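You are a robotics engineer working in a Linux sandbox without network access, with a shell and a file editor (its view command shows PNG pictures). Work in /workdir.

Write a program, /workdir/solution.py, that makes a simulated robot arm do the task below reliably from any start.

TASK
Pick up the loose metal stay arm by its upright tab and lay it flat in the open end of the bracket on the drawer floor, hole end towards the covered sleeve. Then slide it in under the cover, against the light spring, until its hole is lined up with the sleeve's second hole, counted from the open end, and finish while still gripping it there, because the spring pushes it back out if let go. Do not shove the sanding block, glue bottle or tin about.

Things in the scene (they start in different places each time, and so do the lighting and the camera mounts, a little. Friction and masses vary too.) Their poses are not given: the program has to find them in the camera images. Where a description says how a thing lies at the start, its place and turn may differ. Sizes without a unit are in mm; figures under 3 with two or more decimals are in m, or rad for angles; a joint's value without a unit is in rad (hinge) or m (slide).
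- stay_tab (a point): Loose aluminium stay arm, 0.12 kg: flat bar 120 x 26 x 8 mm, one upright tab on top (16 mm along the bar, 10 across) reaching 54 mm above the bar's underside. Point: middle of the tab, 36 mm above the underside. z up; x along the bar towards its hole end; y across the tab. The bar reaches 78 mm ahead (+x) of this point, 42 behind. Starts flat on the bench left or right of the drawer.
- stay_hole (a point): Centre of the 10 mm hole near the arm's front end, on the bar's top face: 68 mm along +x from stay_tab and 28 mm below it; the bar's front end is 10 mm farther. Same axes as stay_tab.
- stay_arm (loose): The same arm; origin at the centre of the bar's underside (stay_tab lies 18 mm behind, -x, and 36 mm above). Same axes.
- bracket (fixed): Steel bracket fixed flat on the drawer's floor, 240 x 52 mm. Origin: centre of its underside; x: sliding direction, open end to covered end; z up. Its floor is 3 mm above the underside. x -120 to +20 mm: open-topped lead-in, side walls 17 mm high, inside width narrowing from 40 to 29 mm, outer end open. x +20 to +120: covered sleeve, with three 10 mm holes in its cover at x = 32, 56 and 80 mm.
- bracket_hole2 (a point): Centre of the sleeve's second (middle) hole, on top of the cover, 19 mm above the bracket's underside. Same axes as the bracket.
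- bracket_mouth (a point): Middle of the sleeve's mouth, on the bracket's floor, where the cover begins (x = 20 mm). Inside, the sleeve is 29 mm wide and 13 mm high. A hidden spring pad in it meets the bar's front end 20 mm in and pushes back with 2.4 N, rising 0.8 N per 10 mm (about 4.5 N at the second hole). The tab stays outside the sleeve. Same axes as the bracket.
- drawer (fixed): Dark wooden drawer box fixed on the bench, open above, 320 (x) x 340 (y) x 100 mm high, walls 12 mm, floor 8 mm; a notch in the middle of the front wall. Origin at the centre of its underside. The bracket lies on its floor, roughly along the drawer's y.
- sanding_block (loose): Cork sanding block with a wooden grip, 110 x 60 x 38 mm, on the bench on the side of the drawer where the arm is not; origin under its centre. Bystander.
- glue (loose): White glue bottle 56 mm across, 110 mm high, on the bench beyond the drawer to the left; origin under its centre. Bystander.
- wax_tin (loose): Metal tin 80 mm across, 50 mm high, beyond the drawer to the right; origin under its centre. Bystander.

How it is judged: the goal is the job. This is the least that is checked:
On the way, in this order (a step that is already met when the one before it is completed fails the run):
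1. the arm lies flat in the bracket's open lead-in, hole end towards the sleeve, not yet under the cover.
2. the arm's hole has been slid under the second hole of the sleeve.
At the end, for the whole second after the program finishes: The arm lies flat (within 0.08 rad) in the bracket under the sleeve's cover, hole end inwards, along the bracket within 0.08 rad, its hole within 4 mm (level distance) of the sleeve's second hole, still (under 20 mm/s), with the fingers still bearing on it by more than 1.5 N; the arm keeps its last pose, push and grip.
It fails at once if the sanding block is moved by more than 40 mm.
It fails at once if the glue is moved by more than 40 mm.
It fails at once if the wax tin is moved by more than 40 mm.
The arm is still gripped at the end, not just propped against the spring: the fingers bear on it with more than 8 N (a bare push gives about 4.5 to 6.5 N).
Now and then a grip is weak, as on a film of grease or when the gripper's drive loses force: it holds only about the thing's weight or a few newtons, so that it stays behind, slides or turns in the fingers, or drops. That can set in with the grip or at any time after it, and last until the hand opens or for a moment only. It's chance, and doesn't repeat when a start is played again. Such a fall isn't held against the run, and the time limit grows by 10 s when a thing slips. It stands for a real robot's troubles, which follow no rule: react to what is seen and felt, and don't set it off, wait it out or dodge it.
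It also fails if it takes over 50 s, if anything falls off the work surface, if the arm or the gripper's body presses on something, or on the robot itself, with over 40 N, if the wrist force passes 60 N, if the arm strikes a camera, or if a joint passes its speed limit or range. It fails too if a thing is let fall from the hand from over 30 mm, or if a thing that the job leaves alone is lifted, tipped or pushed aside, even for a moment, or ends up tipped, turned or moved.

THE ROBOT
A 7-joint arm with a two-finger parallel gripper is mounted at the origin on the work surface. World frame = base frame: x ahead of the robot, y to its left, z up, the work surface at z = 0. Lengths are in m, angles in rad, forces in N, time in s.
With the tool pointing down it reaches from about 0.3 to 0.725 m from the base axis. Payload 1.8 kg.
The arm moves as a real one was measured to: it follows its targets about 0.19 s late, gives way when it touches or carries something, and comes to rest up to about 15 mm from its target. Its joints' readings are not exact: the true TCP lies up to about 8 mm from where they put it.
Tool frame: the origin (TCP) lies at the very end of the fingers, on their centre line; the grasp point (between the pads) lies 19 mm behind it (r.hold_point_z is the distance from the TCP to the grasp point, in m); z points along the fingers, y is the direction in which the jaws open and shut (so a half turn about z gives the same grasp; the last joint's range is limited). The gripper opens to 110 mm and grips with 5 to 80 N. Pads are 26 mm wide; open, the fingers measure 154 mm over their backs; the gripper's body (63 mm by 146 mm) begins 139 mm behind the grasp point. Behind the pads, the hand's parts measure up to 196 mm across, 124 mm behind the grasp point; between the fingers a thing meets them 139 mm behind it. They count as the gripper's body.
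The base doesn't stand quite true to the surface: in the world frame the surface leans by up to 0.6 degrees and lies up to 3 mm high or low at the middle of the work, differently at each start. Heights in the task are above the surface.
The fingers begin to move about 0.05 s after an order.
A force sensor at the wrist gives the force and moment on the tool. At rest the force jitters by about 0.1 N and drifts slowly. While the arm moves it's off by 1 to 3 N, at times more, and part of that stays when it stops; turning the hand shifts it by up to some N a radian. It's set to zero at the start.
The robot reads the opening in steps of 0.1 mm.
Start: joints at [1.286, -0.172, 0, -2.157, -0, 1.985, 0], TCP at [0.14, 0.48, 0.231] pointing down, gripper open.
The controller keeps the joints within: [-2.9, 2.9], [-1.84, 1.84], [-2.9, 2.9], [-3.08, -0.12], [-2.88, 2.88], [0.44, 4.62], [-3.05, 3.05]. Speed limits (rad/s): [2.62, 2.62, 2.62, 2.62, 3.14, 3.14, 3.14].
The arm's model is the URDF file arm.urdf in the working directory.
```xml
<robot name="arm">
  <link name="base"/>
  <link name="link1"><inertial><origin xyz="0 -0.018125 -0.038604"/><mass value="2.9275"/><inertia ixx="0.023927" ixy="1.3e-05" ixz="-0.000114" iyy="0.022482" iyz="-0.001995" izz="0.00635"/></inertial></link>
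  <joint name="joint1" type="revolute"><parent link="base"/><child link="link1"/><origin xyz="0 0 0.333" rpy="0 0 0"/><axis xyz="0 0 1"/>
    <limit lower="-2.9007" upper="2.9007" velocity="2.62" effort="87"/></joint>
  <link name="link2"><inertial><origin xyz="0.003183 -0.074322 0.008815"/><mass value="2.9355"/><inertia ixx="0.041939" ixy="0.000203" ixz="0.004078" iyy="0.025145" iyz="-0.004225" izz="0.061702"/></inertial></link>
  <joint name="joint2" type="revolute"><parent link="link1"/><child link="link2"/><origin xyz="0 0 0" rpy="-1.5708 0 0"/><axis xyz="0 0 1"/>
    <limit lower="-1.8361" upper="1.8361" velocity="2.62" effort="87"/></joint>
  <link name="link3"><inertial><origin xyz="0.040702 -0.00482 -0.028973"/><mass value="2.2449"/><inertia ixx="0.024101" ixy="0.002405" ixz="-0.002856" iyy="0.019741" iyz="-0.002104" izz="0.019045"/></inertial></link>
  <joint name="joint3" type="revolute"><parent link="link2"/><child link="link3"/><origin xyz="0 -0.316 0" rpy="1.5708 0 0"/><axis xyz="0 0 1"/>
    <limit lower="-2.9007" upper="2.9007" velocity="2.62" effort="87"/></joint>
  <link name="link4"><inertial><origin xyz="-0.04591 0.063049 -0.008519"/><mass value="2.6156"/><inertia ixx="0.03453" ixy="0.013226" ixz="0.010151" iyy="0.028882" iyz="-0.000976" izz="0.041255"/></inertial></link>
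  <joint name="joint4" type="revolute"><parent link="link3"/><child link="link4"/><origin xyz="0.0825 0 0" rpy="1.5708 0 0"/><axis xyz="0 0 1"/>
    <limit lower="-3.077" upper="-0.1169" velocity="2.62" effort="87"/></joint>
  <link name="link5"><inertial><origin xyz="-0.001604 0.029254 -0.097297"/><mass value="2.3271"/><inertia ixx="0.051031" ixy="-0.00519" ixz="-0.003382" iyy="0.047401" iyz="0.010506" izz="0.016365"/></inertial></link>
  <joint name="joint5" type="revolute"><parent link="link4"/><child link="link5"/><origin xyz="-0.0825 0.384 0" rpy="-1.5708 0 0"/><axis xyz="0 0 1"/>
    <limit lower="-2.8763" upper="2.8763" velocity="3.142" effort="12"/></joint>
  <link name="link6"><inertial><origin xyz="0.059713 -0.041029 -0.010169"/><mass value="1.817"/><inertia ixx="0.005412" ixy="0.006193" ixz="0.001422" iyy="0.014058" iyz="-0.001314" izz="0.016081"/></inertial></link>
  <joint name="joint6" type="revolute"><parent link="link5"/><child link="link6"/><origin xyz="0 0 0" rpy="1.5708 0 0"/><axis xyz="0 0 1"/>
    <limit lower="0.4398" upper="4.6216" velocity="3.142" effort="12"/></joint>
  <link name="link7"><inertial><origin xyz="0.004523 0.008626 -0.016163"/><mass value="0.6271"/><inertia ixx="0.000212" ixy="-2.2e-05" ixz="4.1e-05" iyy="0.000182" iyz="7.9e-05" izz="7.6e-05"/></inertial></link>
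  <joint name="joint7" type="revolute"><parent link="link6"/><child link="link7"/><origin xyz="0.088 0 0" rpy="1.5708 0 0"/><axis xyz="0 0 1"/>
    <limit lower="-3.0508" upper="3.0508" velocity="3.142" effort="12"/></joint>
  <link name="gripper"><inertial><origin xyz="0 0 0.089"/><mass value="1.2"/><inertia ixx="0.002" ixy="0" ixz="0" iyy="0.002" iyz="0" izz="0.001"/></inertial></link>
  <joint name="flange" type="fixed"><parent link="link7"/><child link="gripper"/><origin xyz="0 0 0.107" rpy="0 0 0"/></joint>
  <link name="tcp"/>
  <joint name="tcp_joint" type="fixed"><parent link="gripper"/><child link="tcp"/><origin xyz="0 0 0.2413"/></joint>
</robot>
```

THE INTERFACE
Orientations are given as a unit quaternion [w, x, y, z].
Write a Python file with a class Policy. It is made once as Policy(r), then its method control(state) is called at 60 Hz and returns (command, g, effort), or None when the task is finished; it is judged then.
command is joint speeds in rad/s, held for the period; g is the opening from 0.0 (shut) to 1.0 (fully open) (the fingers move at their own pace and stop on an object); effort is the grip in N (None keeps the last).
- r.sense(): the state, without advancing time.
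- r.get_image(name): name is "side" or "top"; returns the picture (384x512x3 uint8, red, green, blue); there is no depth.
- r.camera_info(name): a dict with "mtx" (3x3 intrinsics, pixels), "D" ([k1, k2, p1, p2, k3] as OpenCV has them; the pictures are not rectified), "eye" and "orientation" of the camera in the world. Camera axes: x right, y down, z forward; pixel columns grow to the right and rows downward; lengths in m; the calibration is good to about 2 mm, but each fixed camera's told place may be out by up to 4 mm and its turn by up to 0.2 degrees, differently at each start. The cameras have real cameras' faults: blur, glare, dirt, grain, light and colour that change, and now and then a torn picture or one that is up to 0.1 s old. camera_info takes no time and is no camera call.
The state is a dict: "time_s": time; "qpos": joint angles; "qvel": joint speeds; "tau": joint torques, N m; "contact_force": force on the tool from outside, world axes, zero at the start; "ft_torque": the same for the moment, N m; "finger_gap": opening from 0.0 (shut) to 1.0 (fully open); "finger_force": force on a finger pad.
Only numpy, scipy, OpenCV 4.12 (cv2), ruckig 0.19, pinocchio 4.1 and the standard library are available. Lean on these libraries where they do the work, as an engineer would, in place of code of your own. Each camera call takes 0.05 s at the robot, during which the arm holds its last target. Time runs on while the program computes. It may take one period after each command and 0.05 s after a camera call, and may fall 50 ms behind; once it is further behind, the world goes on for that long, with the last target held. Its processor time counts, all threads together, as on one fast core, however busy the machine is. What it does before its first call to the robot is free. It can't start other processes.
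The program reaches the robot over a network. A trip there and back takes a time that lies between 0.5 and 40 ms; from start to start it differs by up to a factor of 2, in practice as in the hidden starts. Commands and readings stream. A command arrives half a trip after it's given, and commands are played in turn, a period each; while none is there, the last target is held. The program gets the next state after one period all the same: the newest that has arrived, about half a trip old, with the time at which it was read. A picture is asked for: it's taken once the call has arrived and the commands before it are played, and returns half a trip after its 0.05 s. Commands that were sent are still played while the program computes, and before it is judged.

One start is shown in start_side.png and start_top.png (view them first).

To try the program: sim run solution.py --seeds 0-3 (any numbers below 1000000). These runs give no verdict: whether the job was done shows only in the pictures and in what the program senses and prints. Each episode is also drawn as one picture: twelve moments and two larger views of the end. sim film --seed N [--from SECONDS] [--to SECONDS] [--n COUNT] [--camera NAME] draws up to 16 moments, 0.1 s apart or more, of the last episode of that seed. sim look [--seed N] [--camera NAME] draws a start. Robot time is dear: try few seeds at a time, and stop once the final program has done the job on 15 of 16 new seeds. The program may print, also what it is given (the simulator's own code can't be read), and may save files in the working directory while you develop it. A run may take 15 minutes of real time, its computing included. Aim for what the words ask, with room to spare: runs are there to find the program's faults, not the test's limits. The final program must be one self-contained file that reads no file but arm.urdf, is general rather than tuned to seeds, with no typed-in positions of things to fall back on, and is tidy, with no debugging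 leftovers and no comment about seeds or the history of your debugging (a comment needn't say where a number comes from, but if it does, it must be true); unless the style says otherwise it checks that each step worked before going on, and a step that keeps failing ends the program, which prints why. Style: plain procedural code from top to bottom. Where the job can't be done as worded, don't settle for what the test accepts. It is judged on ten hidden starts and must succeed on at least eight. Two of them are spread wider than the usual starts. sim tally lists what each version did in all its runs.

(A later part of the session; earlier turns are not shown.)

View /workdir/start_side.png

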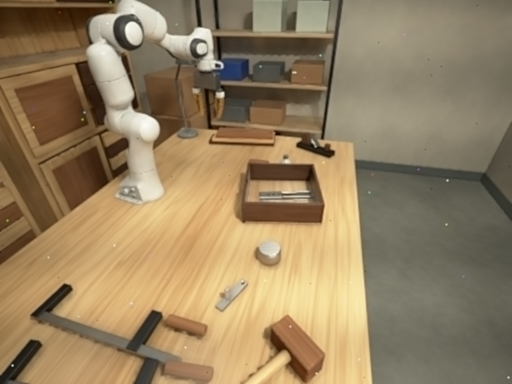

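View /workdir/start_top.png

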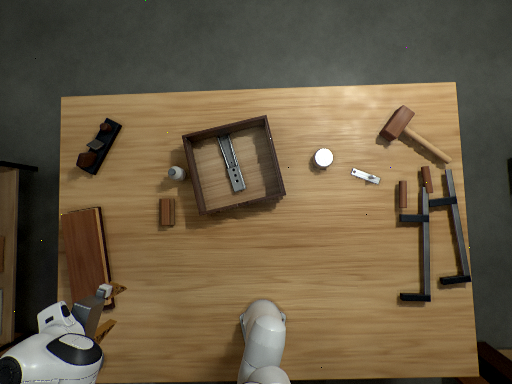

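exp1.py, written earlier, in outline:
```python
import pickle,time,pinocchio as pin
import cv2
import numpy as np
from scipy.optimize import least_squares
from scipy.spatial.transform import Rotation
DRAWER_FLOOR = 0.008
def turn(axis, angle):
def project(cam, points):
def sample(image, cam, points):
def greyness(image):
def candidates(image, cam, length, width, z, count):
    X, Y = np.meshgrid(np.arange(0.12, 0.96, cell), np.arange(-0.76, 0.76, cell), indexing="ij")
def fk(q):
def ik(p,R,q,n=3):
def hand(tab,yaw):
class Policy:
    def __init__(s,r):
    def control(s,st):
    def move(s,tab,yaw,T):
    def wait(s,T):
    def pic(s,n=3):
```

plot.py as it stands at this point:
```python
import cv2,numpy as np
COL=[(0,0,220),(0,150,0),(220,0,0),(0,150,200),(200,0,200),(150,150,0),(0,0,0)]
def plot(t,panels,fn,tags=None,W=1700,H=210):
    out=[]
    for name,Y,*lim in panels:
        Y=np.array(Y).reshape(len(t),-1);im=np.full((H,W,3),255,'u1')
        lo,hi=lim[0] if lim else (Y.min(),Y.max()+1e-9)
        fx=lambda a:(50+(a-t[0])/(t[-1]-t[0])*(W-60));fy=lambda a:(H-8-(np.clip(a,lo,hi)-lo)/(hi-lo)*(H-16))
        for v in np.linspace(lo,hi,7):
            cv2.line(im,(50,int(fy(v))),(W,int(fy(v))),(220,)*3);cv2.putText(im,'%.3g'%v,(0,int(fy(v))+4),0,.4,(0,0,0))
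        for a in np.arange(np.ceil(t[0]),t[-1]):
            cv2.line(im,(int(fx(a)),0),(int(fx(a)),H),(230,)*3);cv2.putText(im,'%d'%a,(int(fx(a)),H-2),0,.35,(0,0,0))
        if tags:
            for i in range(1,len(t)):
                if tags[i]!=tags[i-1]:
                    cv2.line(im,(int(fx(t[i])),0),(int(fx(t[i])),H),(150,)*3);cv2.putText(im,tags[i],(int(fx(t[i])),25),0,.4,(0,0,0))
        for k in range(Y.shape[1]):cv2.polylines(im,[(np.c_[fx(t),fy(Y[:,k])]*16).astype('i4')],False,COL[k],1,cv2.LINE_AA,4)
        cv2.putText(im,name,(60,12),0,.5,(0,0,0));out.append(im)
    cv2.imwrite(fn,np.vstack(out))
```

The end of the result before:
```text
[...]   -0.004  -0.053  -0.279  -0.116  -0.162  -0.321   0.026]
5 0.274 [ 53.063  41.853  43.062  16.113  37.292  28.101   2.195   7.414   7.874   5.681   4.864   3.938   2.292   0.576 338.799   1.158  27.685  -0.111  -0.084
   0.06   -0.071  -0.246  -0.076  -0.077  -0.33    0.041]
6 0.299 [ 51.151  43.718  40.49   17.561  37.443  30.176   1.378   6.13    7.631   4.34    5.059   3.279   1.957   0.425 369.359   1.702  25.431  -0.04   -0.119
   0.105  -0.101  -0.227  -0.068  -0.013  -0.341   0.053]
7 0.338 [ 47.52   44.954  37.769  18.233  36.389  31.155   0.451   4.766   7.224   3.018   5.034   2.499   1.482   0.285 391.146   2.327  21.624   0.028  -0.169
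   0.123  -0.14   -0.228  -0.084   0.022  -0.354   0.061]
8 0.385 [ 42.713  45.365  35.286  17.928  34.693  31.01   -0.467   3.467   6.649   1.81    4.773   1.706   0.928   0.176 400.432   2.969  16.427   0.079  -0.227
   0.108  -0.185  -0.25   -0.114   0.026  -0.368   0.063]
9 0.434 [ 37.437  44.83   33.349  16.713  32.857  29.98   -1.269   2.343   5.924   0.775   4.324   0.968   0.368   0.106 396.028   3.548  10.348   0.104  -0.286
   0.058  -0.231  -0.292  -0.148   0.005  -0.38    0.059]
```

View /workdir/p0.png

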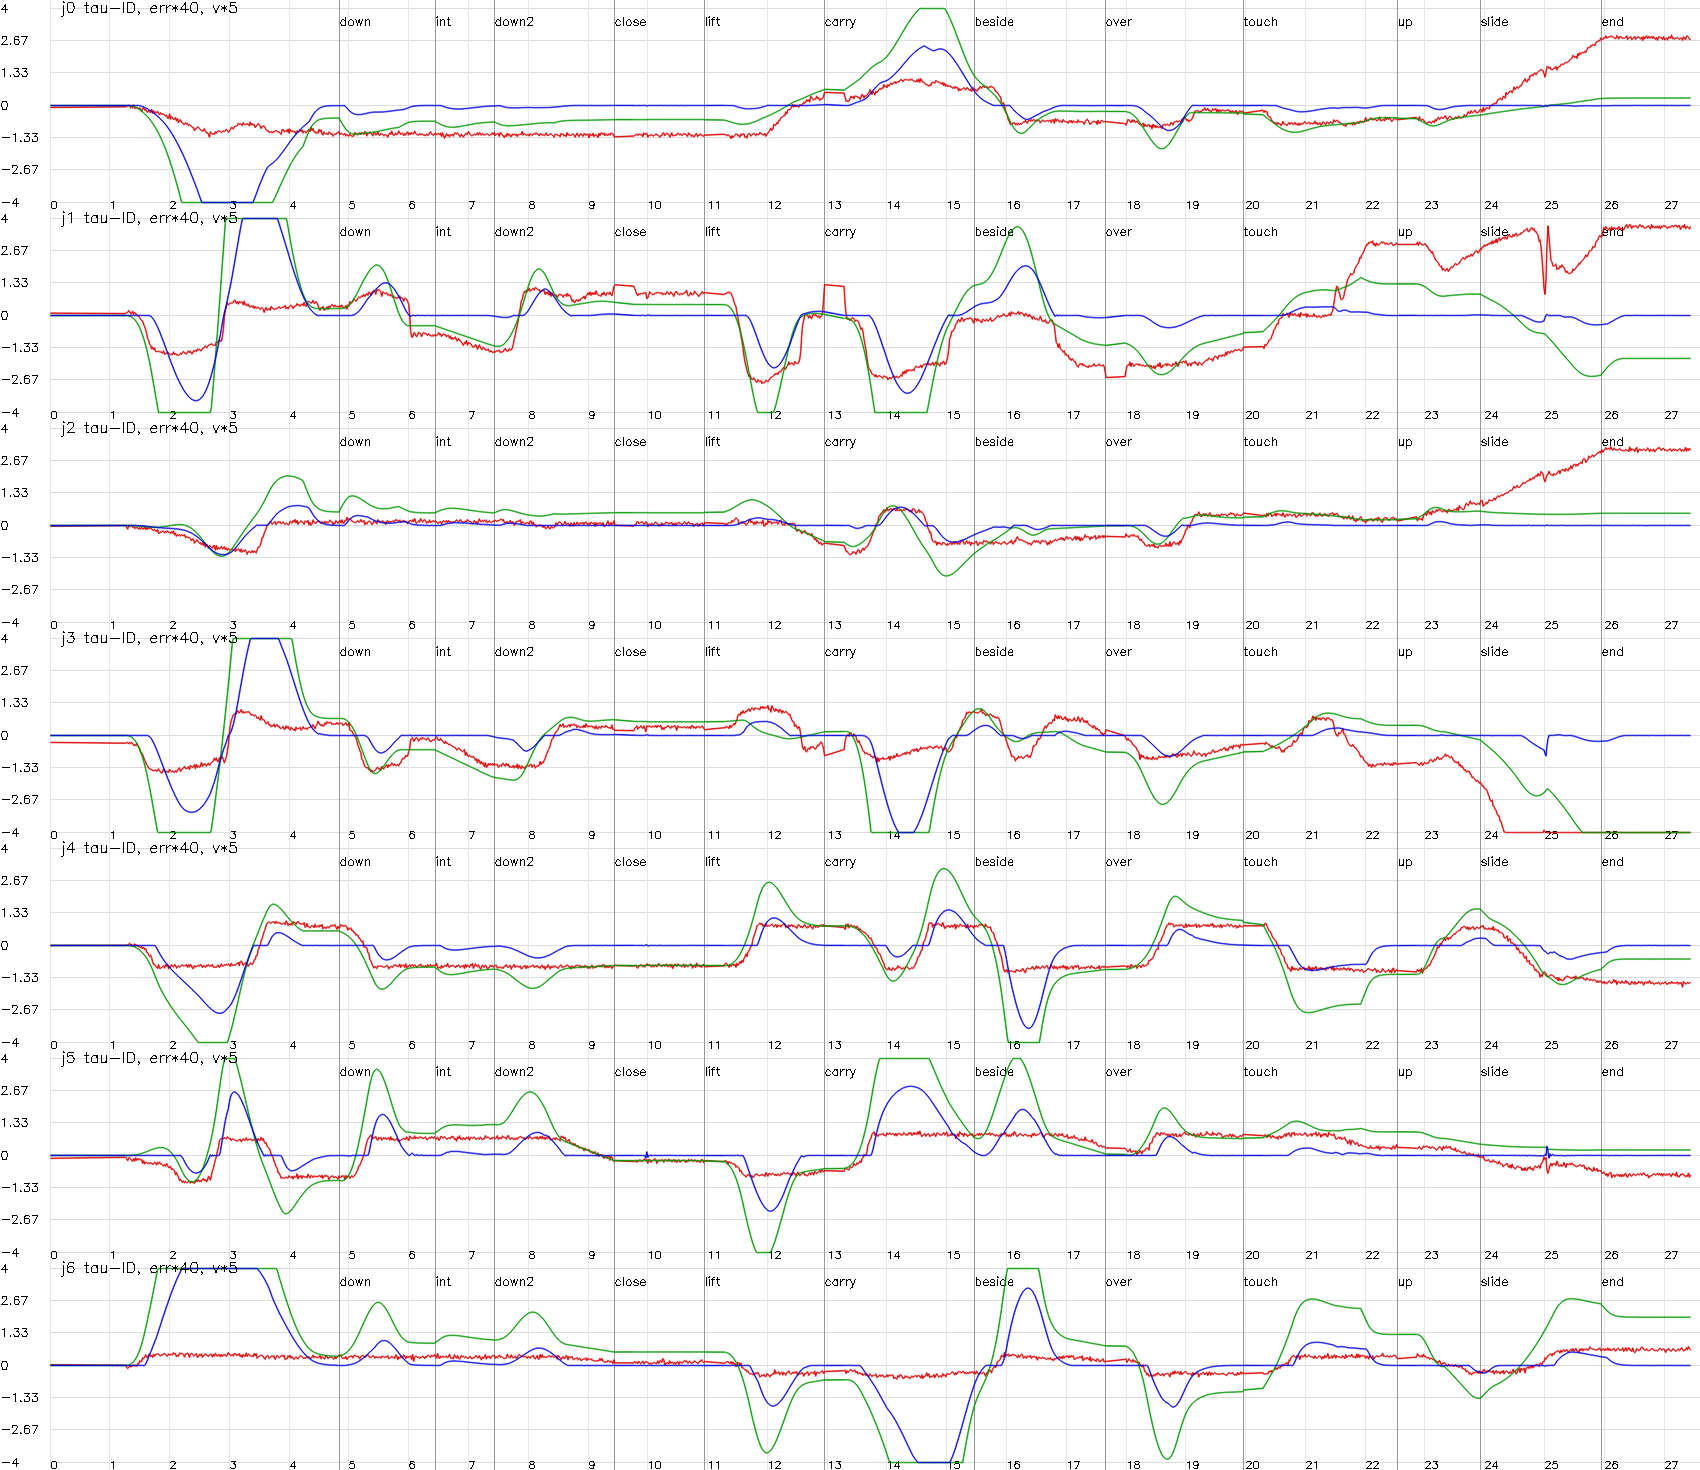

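```bash
cd /workdir; cat > id2.py <<'E'
from exp1 import *
from plot import plot
import glob
np.set_printoptions(precision=2,suppress=True,linewidth=180)
for n,f in enumerate(sorted(glob.glob('d/e_*.pkl'))[-2:]):
    D=pickle.load(open(f,'rb'));L=D['L'];g=lambda k:np.array([l[k] for l in L]);t=g('time_s');q=g('qpos');v=g('qvel');c=g('cmd');tau=g('tau')
    G=np.array([pin.computeGeneralizedGravity(M,DA,a).copy() for a in q])
    acc=np.gradient(cv2.GaussianBlur(v,(1,7),1.2),axis=0)*60
    ID=np.array([pin.rnea(M,DA,a,b,cc).copy() for a,b,cc in zip(q,v,acc)])
    N=int(np.argmax(g('tag')=='touch'));ok=np.convolve(np.r_[0,np.diff(t)>.03],np.ones(21),'same')==0;ok[N:]=False;ok[:12]=False
    Jt=np.array([pin.computeFrameJacobian(M,DA,a,TCP,pin.LOCAL_WORLD_ALIGNED).copy() for a in q])
    held=(t>11.7)[:,None];ID=ID+Jt[:,2]*held*1.18
    for j in range(7):
        m=ok&(abs(v[:,j])>.02);A=np.c_[np.sign(v[m,j]),v[m,j],acc[m,j],np.ones(m.sum())];x=np.linalg.lstsq(A,(tau-ID)[m,j],rcond=None)[0];print(j,x,np.std(A@x-(tau-ID)[m,j]).round(2))
    print('q',q[N],q[int(np.argmax(g('tag')=='lift'))])
    for fr in('gripper','tcp'):
      Js=np.array([pin.computeFrameJacobian(M,DA,a,M.getFrameId(fr),pin.LOCAL_WORLD_ALIGNED).copy() for a in q])
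      for dl in range(3,8):
        e=np.roll(c,dl,0)-q;cols=[];E=np.eye(7)
        for j in range(7):cols+=[e*E[j]]
        for j in range(7):cols+=[-v*E[j]]
        for x in (e,-v):
            for s in (slice(0,3),slice(3,6)):cols+=[np.einsum('nki,nkj,nj->ni',Js[:,s],Js[:,s],x)]
        for j in range(7):cols+=[np.ones_like(v)*E[j]]
        A=np.stack([a[ok].ravel() for a in cols],1);b2=(tau-G)[ok].ravel()
        x=np.linalg.lstsq(A,b2,rcond=None)[0];print(fr,dl,np.std(A@x-b2).round(3),x)
E
python3 id2.py
```

```text
0 [ 0.82  0.09 -0.   -0.07] 0.25
1 [ 1.13 -0.2   0.11 -0.44] 0.2
2 [ 0.39  1.35 -0.08 -0.24] 0.19
3 [ 0.86  0.11  0.16 -0.43] 0.13
4 [0.86 0.06 0.04 0.  ] 0.07
5 [ 0.78  0.05  0.03 -0.11] 0.08
6 [0.34 0.09 0.04 0.  ] 0.05
q [ 0.04 -0.   -0.03 -2.62 -0.7   3.02  0.86] [-0.4   0.45 -0.01 -1.95 -0.64  2.37  1.89]
gripper 3 0.166 [ 40.21  27.36  50.04  20.23  34.1   23.51   9.03   7.17   6.92   8.31   4.93   4.9    2.36   1.08 298.42  12.08  31.45   2.1   -0.2    0.09  -0.16  -0.25  -0.04  -0.07  -0.03]
gripper 4 0.1 [ 42.41  28.59  51.07  23.04  34.77  24.22   9.5    6.82   7.17   7.32   5.35   4.41   2.14   1.17 353.92  14.02  34.54   2.09  -0.15   0.19  -0.13  -0.25  -0.03  -0.08  -0.04]
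gripper 5 0.062 [ 43.02  30.1   51.27  25.32  34.99  24.74   9.84   6.17   7.45   6.     5.57   3.79   1.84   1.25 412.38  15.4   36.38   1.93  -0.11   0.29  -0.1   -0.25  -0.03  -0.08  -0.05]
gripper 6 0.116 [ 42.26  32.24  50.51  26.51  34.9   25.22  10.08   5.33   7.76   4.42   5.48   3.07   1.5    1.29 465.98  15.94  36.     1.62  -0.09   0.38  -0.07  -0.25  -0.03  -0.08  -0.06]
gripper 7 0.202 [ 40.67  35.04  48.84  26.22  34.62  25.77  10.21   4.41   8.03   2.71   5.06   2.33   1.13   1.28 505.67  15.57  32.72   1.22  -0.07   0.45  -0.05  -0.24  -0.03  -0.07  -0.06]
tcp 3 0.317 [ 41.22  47.11  56.19  15.83  37.25  24.83  12.71   7.84   9.3    6.69   3.91   6.27   3.27   2.13 152.15   3.59  13.62   0.45  -0.34   0.09  -0.34  -0.34   0.05   0.01  -0.01]
tcp 4 0.311 [ 43.66  52.75  57.42  18.82  38.25  26.37  13.67   7.57   9.91   5.99   4.42   5.79   3.12   2.14 165.61   2.97  12.97   0.26  -0.32   0.17  -0.34  -0.32   0.06   0.01  -0.01]
tcp 5 0.321 [ 44.78  58.55  57.9   21.71  38.75  27.74  14.35   7.03  10.37   5.14   4.8    5.18   2.88   2.06 177.28   1.92  11.71   0.04  -0.32   0.24  -0.33  -0.29   0.06   0.01  -0.01]
tcp 6 0.346 [ 44.82  63.83  57.59  24.13  38.81  28.82  14.71   6.3   10.53   4.16   4.97   4.46   2.53   1.91 186.11   0.66   9.83  -0.16  -0.32   0.3   -0.33  -0.26   0.07   0.02  -0.01]
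tcp 7 0.383 [ 44.16  67.61  56.59  25.73  38.51  29.5   14.78   5.49  10.24   3.09   4.9    3.68   2.07   1.69 191.47  -0.52   7.41  -0.3   -0.32   0.33  -0.32  -0.23   0.07   0.02  -0.  ]
0 [ 0.16  0.9   0.17 -0.16] 0.16
1 [ 1.28  0.4   0.22 -0.42] 0.24
2 [ 0.72 -0.63 -0.01  0.08] 0.17
3 [ 0.89 -0.22  0.12 -0.2 ] 0.22
4 [0.84 0.13 0.06 0.04] 0.06
5 [ 0.78  0.09  0.05 -0.06] 0.11
6 [0.35 0.01 0.04 0.02] 0.06
q [-0.13  0.33  0.03 -2.14  0.43  2.88 -0.68] [ 0.67  0.78 -0.   -1.34 -0.38  1.86  2.31]
gripper 3 0.298 [ 56.29  38.26  40.32  15.09  36.43  26.57   5.17  10.13   8.29   7.06   4.4    4.89   2.93   1.02 272.66   0.46  27.84  -0.26   0.03   0.13   0.17  -0.    -0.04   0.     0.05]
gripper 4 0.285 [ 57.31  40.93  40.67  17.23  38.49  28.51   5.05   9.1    8.52   5.94   4.82   4.64   2.78   0.9  305.21   0.6   28.09  -0.23   0.     0.19   0.12  -0.01  -0.03  -0.     0.05]
gripper 5 0.29 [ 55.54  43.39  40.86  19.29  39.46  29.9    4.54   7.7    8.62   4.65   5.15   4.13   2.48   0.73 337.08   0.97  27.24  -0.17  -0.04   0.25   0.07  -0.02  -0.03  -0.01   0.05]
gripper 6 0.315 [ 51.46  45.5   41.08  21.    39.45  30.68   3.71   6.1    8.53   3.25   5.33   3.42   2.05   0.52 365.28   1.53  25.04  -0.09  -0.09   0.29   0.02  -0.02  -0.03  -0.02   0.06]
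gripper 7 0.355 [ 45.92  47.08  41.44  22.03  38.72  30.88   2.74   4.52   8.23   1.83   5.3    2.62   1.52   0.33 386.68   2.22  21.38  -0.    -0.14   0.33  -0.03  -0.02  -0.03  -0.03   0.07]
tcp 3 0.378 [ 46.13  53.67  50.06  14.46  35.74  25.34   8.93   9.03  10.06   9.96   4.5    5.82   2.06   1.49 170.43  -4.6   13.47  -0.98   0.07   0.16   0.18  -0.05   0.09  -0.06   0.05]
tcp 4 0.375 [ 47.04  57.62  52.95  16.46  37.82  26.5    9.28   8.39  10.18   9.8    4.9    5.63   1.75   1.4  186.27  -4.99  13.01  -0.96   0.05   0.21   0.13  -0.05   0.08  -0.07   0.05]
tcp 5 0.384 [ 45.86  60.85  55.57  18.44  38.8   27.06   9.21   7.44   9.99   9.4    5.22   5.16   1.32   1.23 201.65  -5.15  12.04  -0.9    0.02   0.26   0.09  -0.06   0.08  -0.08   0.05]
tcp 6 0.405 [ 42.99  63.05  57.88  20.18  38.75  27.04   8.79   6.32   9.48   8.76   5.42   4.49   0.78   1.   215.43  -5.08  10.49  -0.79  -0.01   0.29   0.04  -0.06   0.07  -0.09   0.05]
tcp 7 0.435 [ 39.03  63.96  59.83  21.42  37.94  26.55   8.12   5.17   8.63   7.88   5.44   3.7    0.2    0.77 226.42  -4.79   8.34  -0.67  -0.05   0.32  -0.01  -0.07   0.06  -0.1    0.06]
```

View /workdir/p1.png

View /workdir/pics/film_10_1.png

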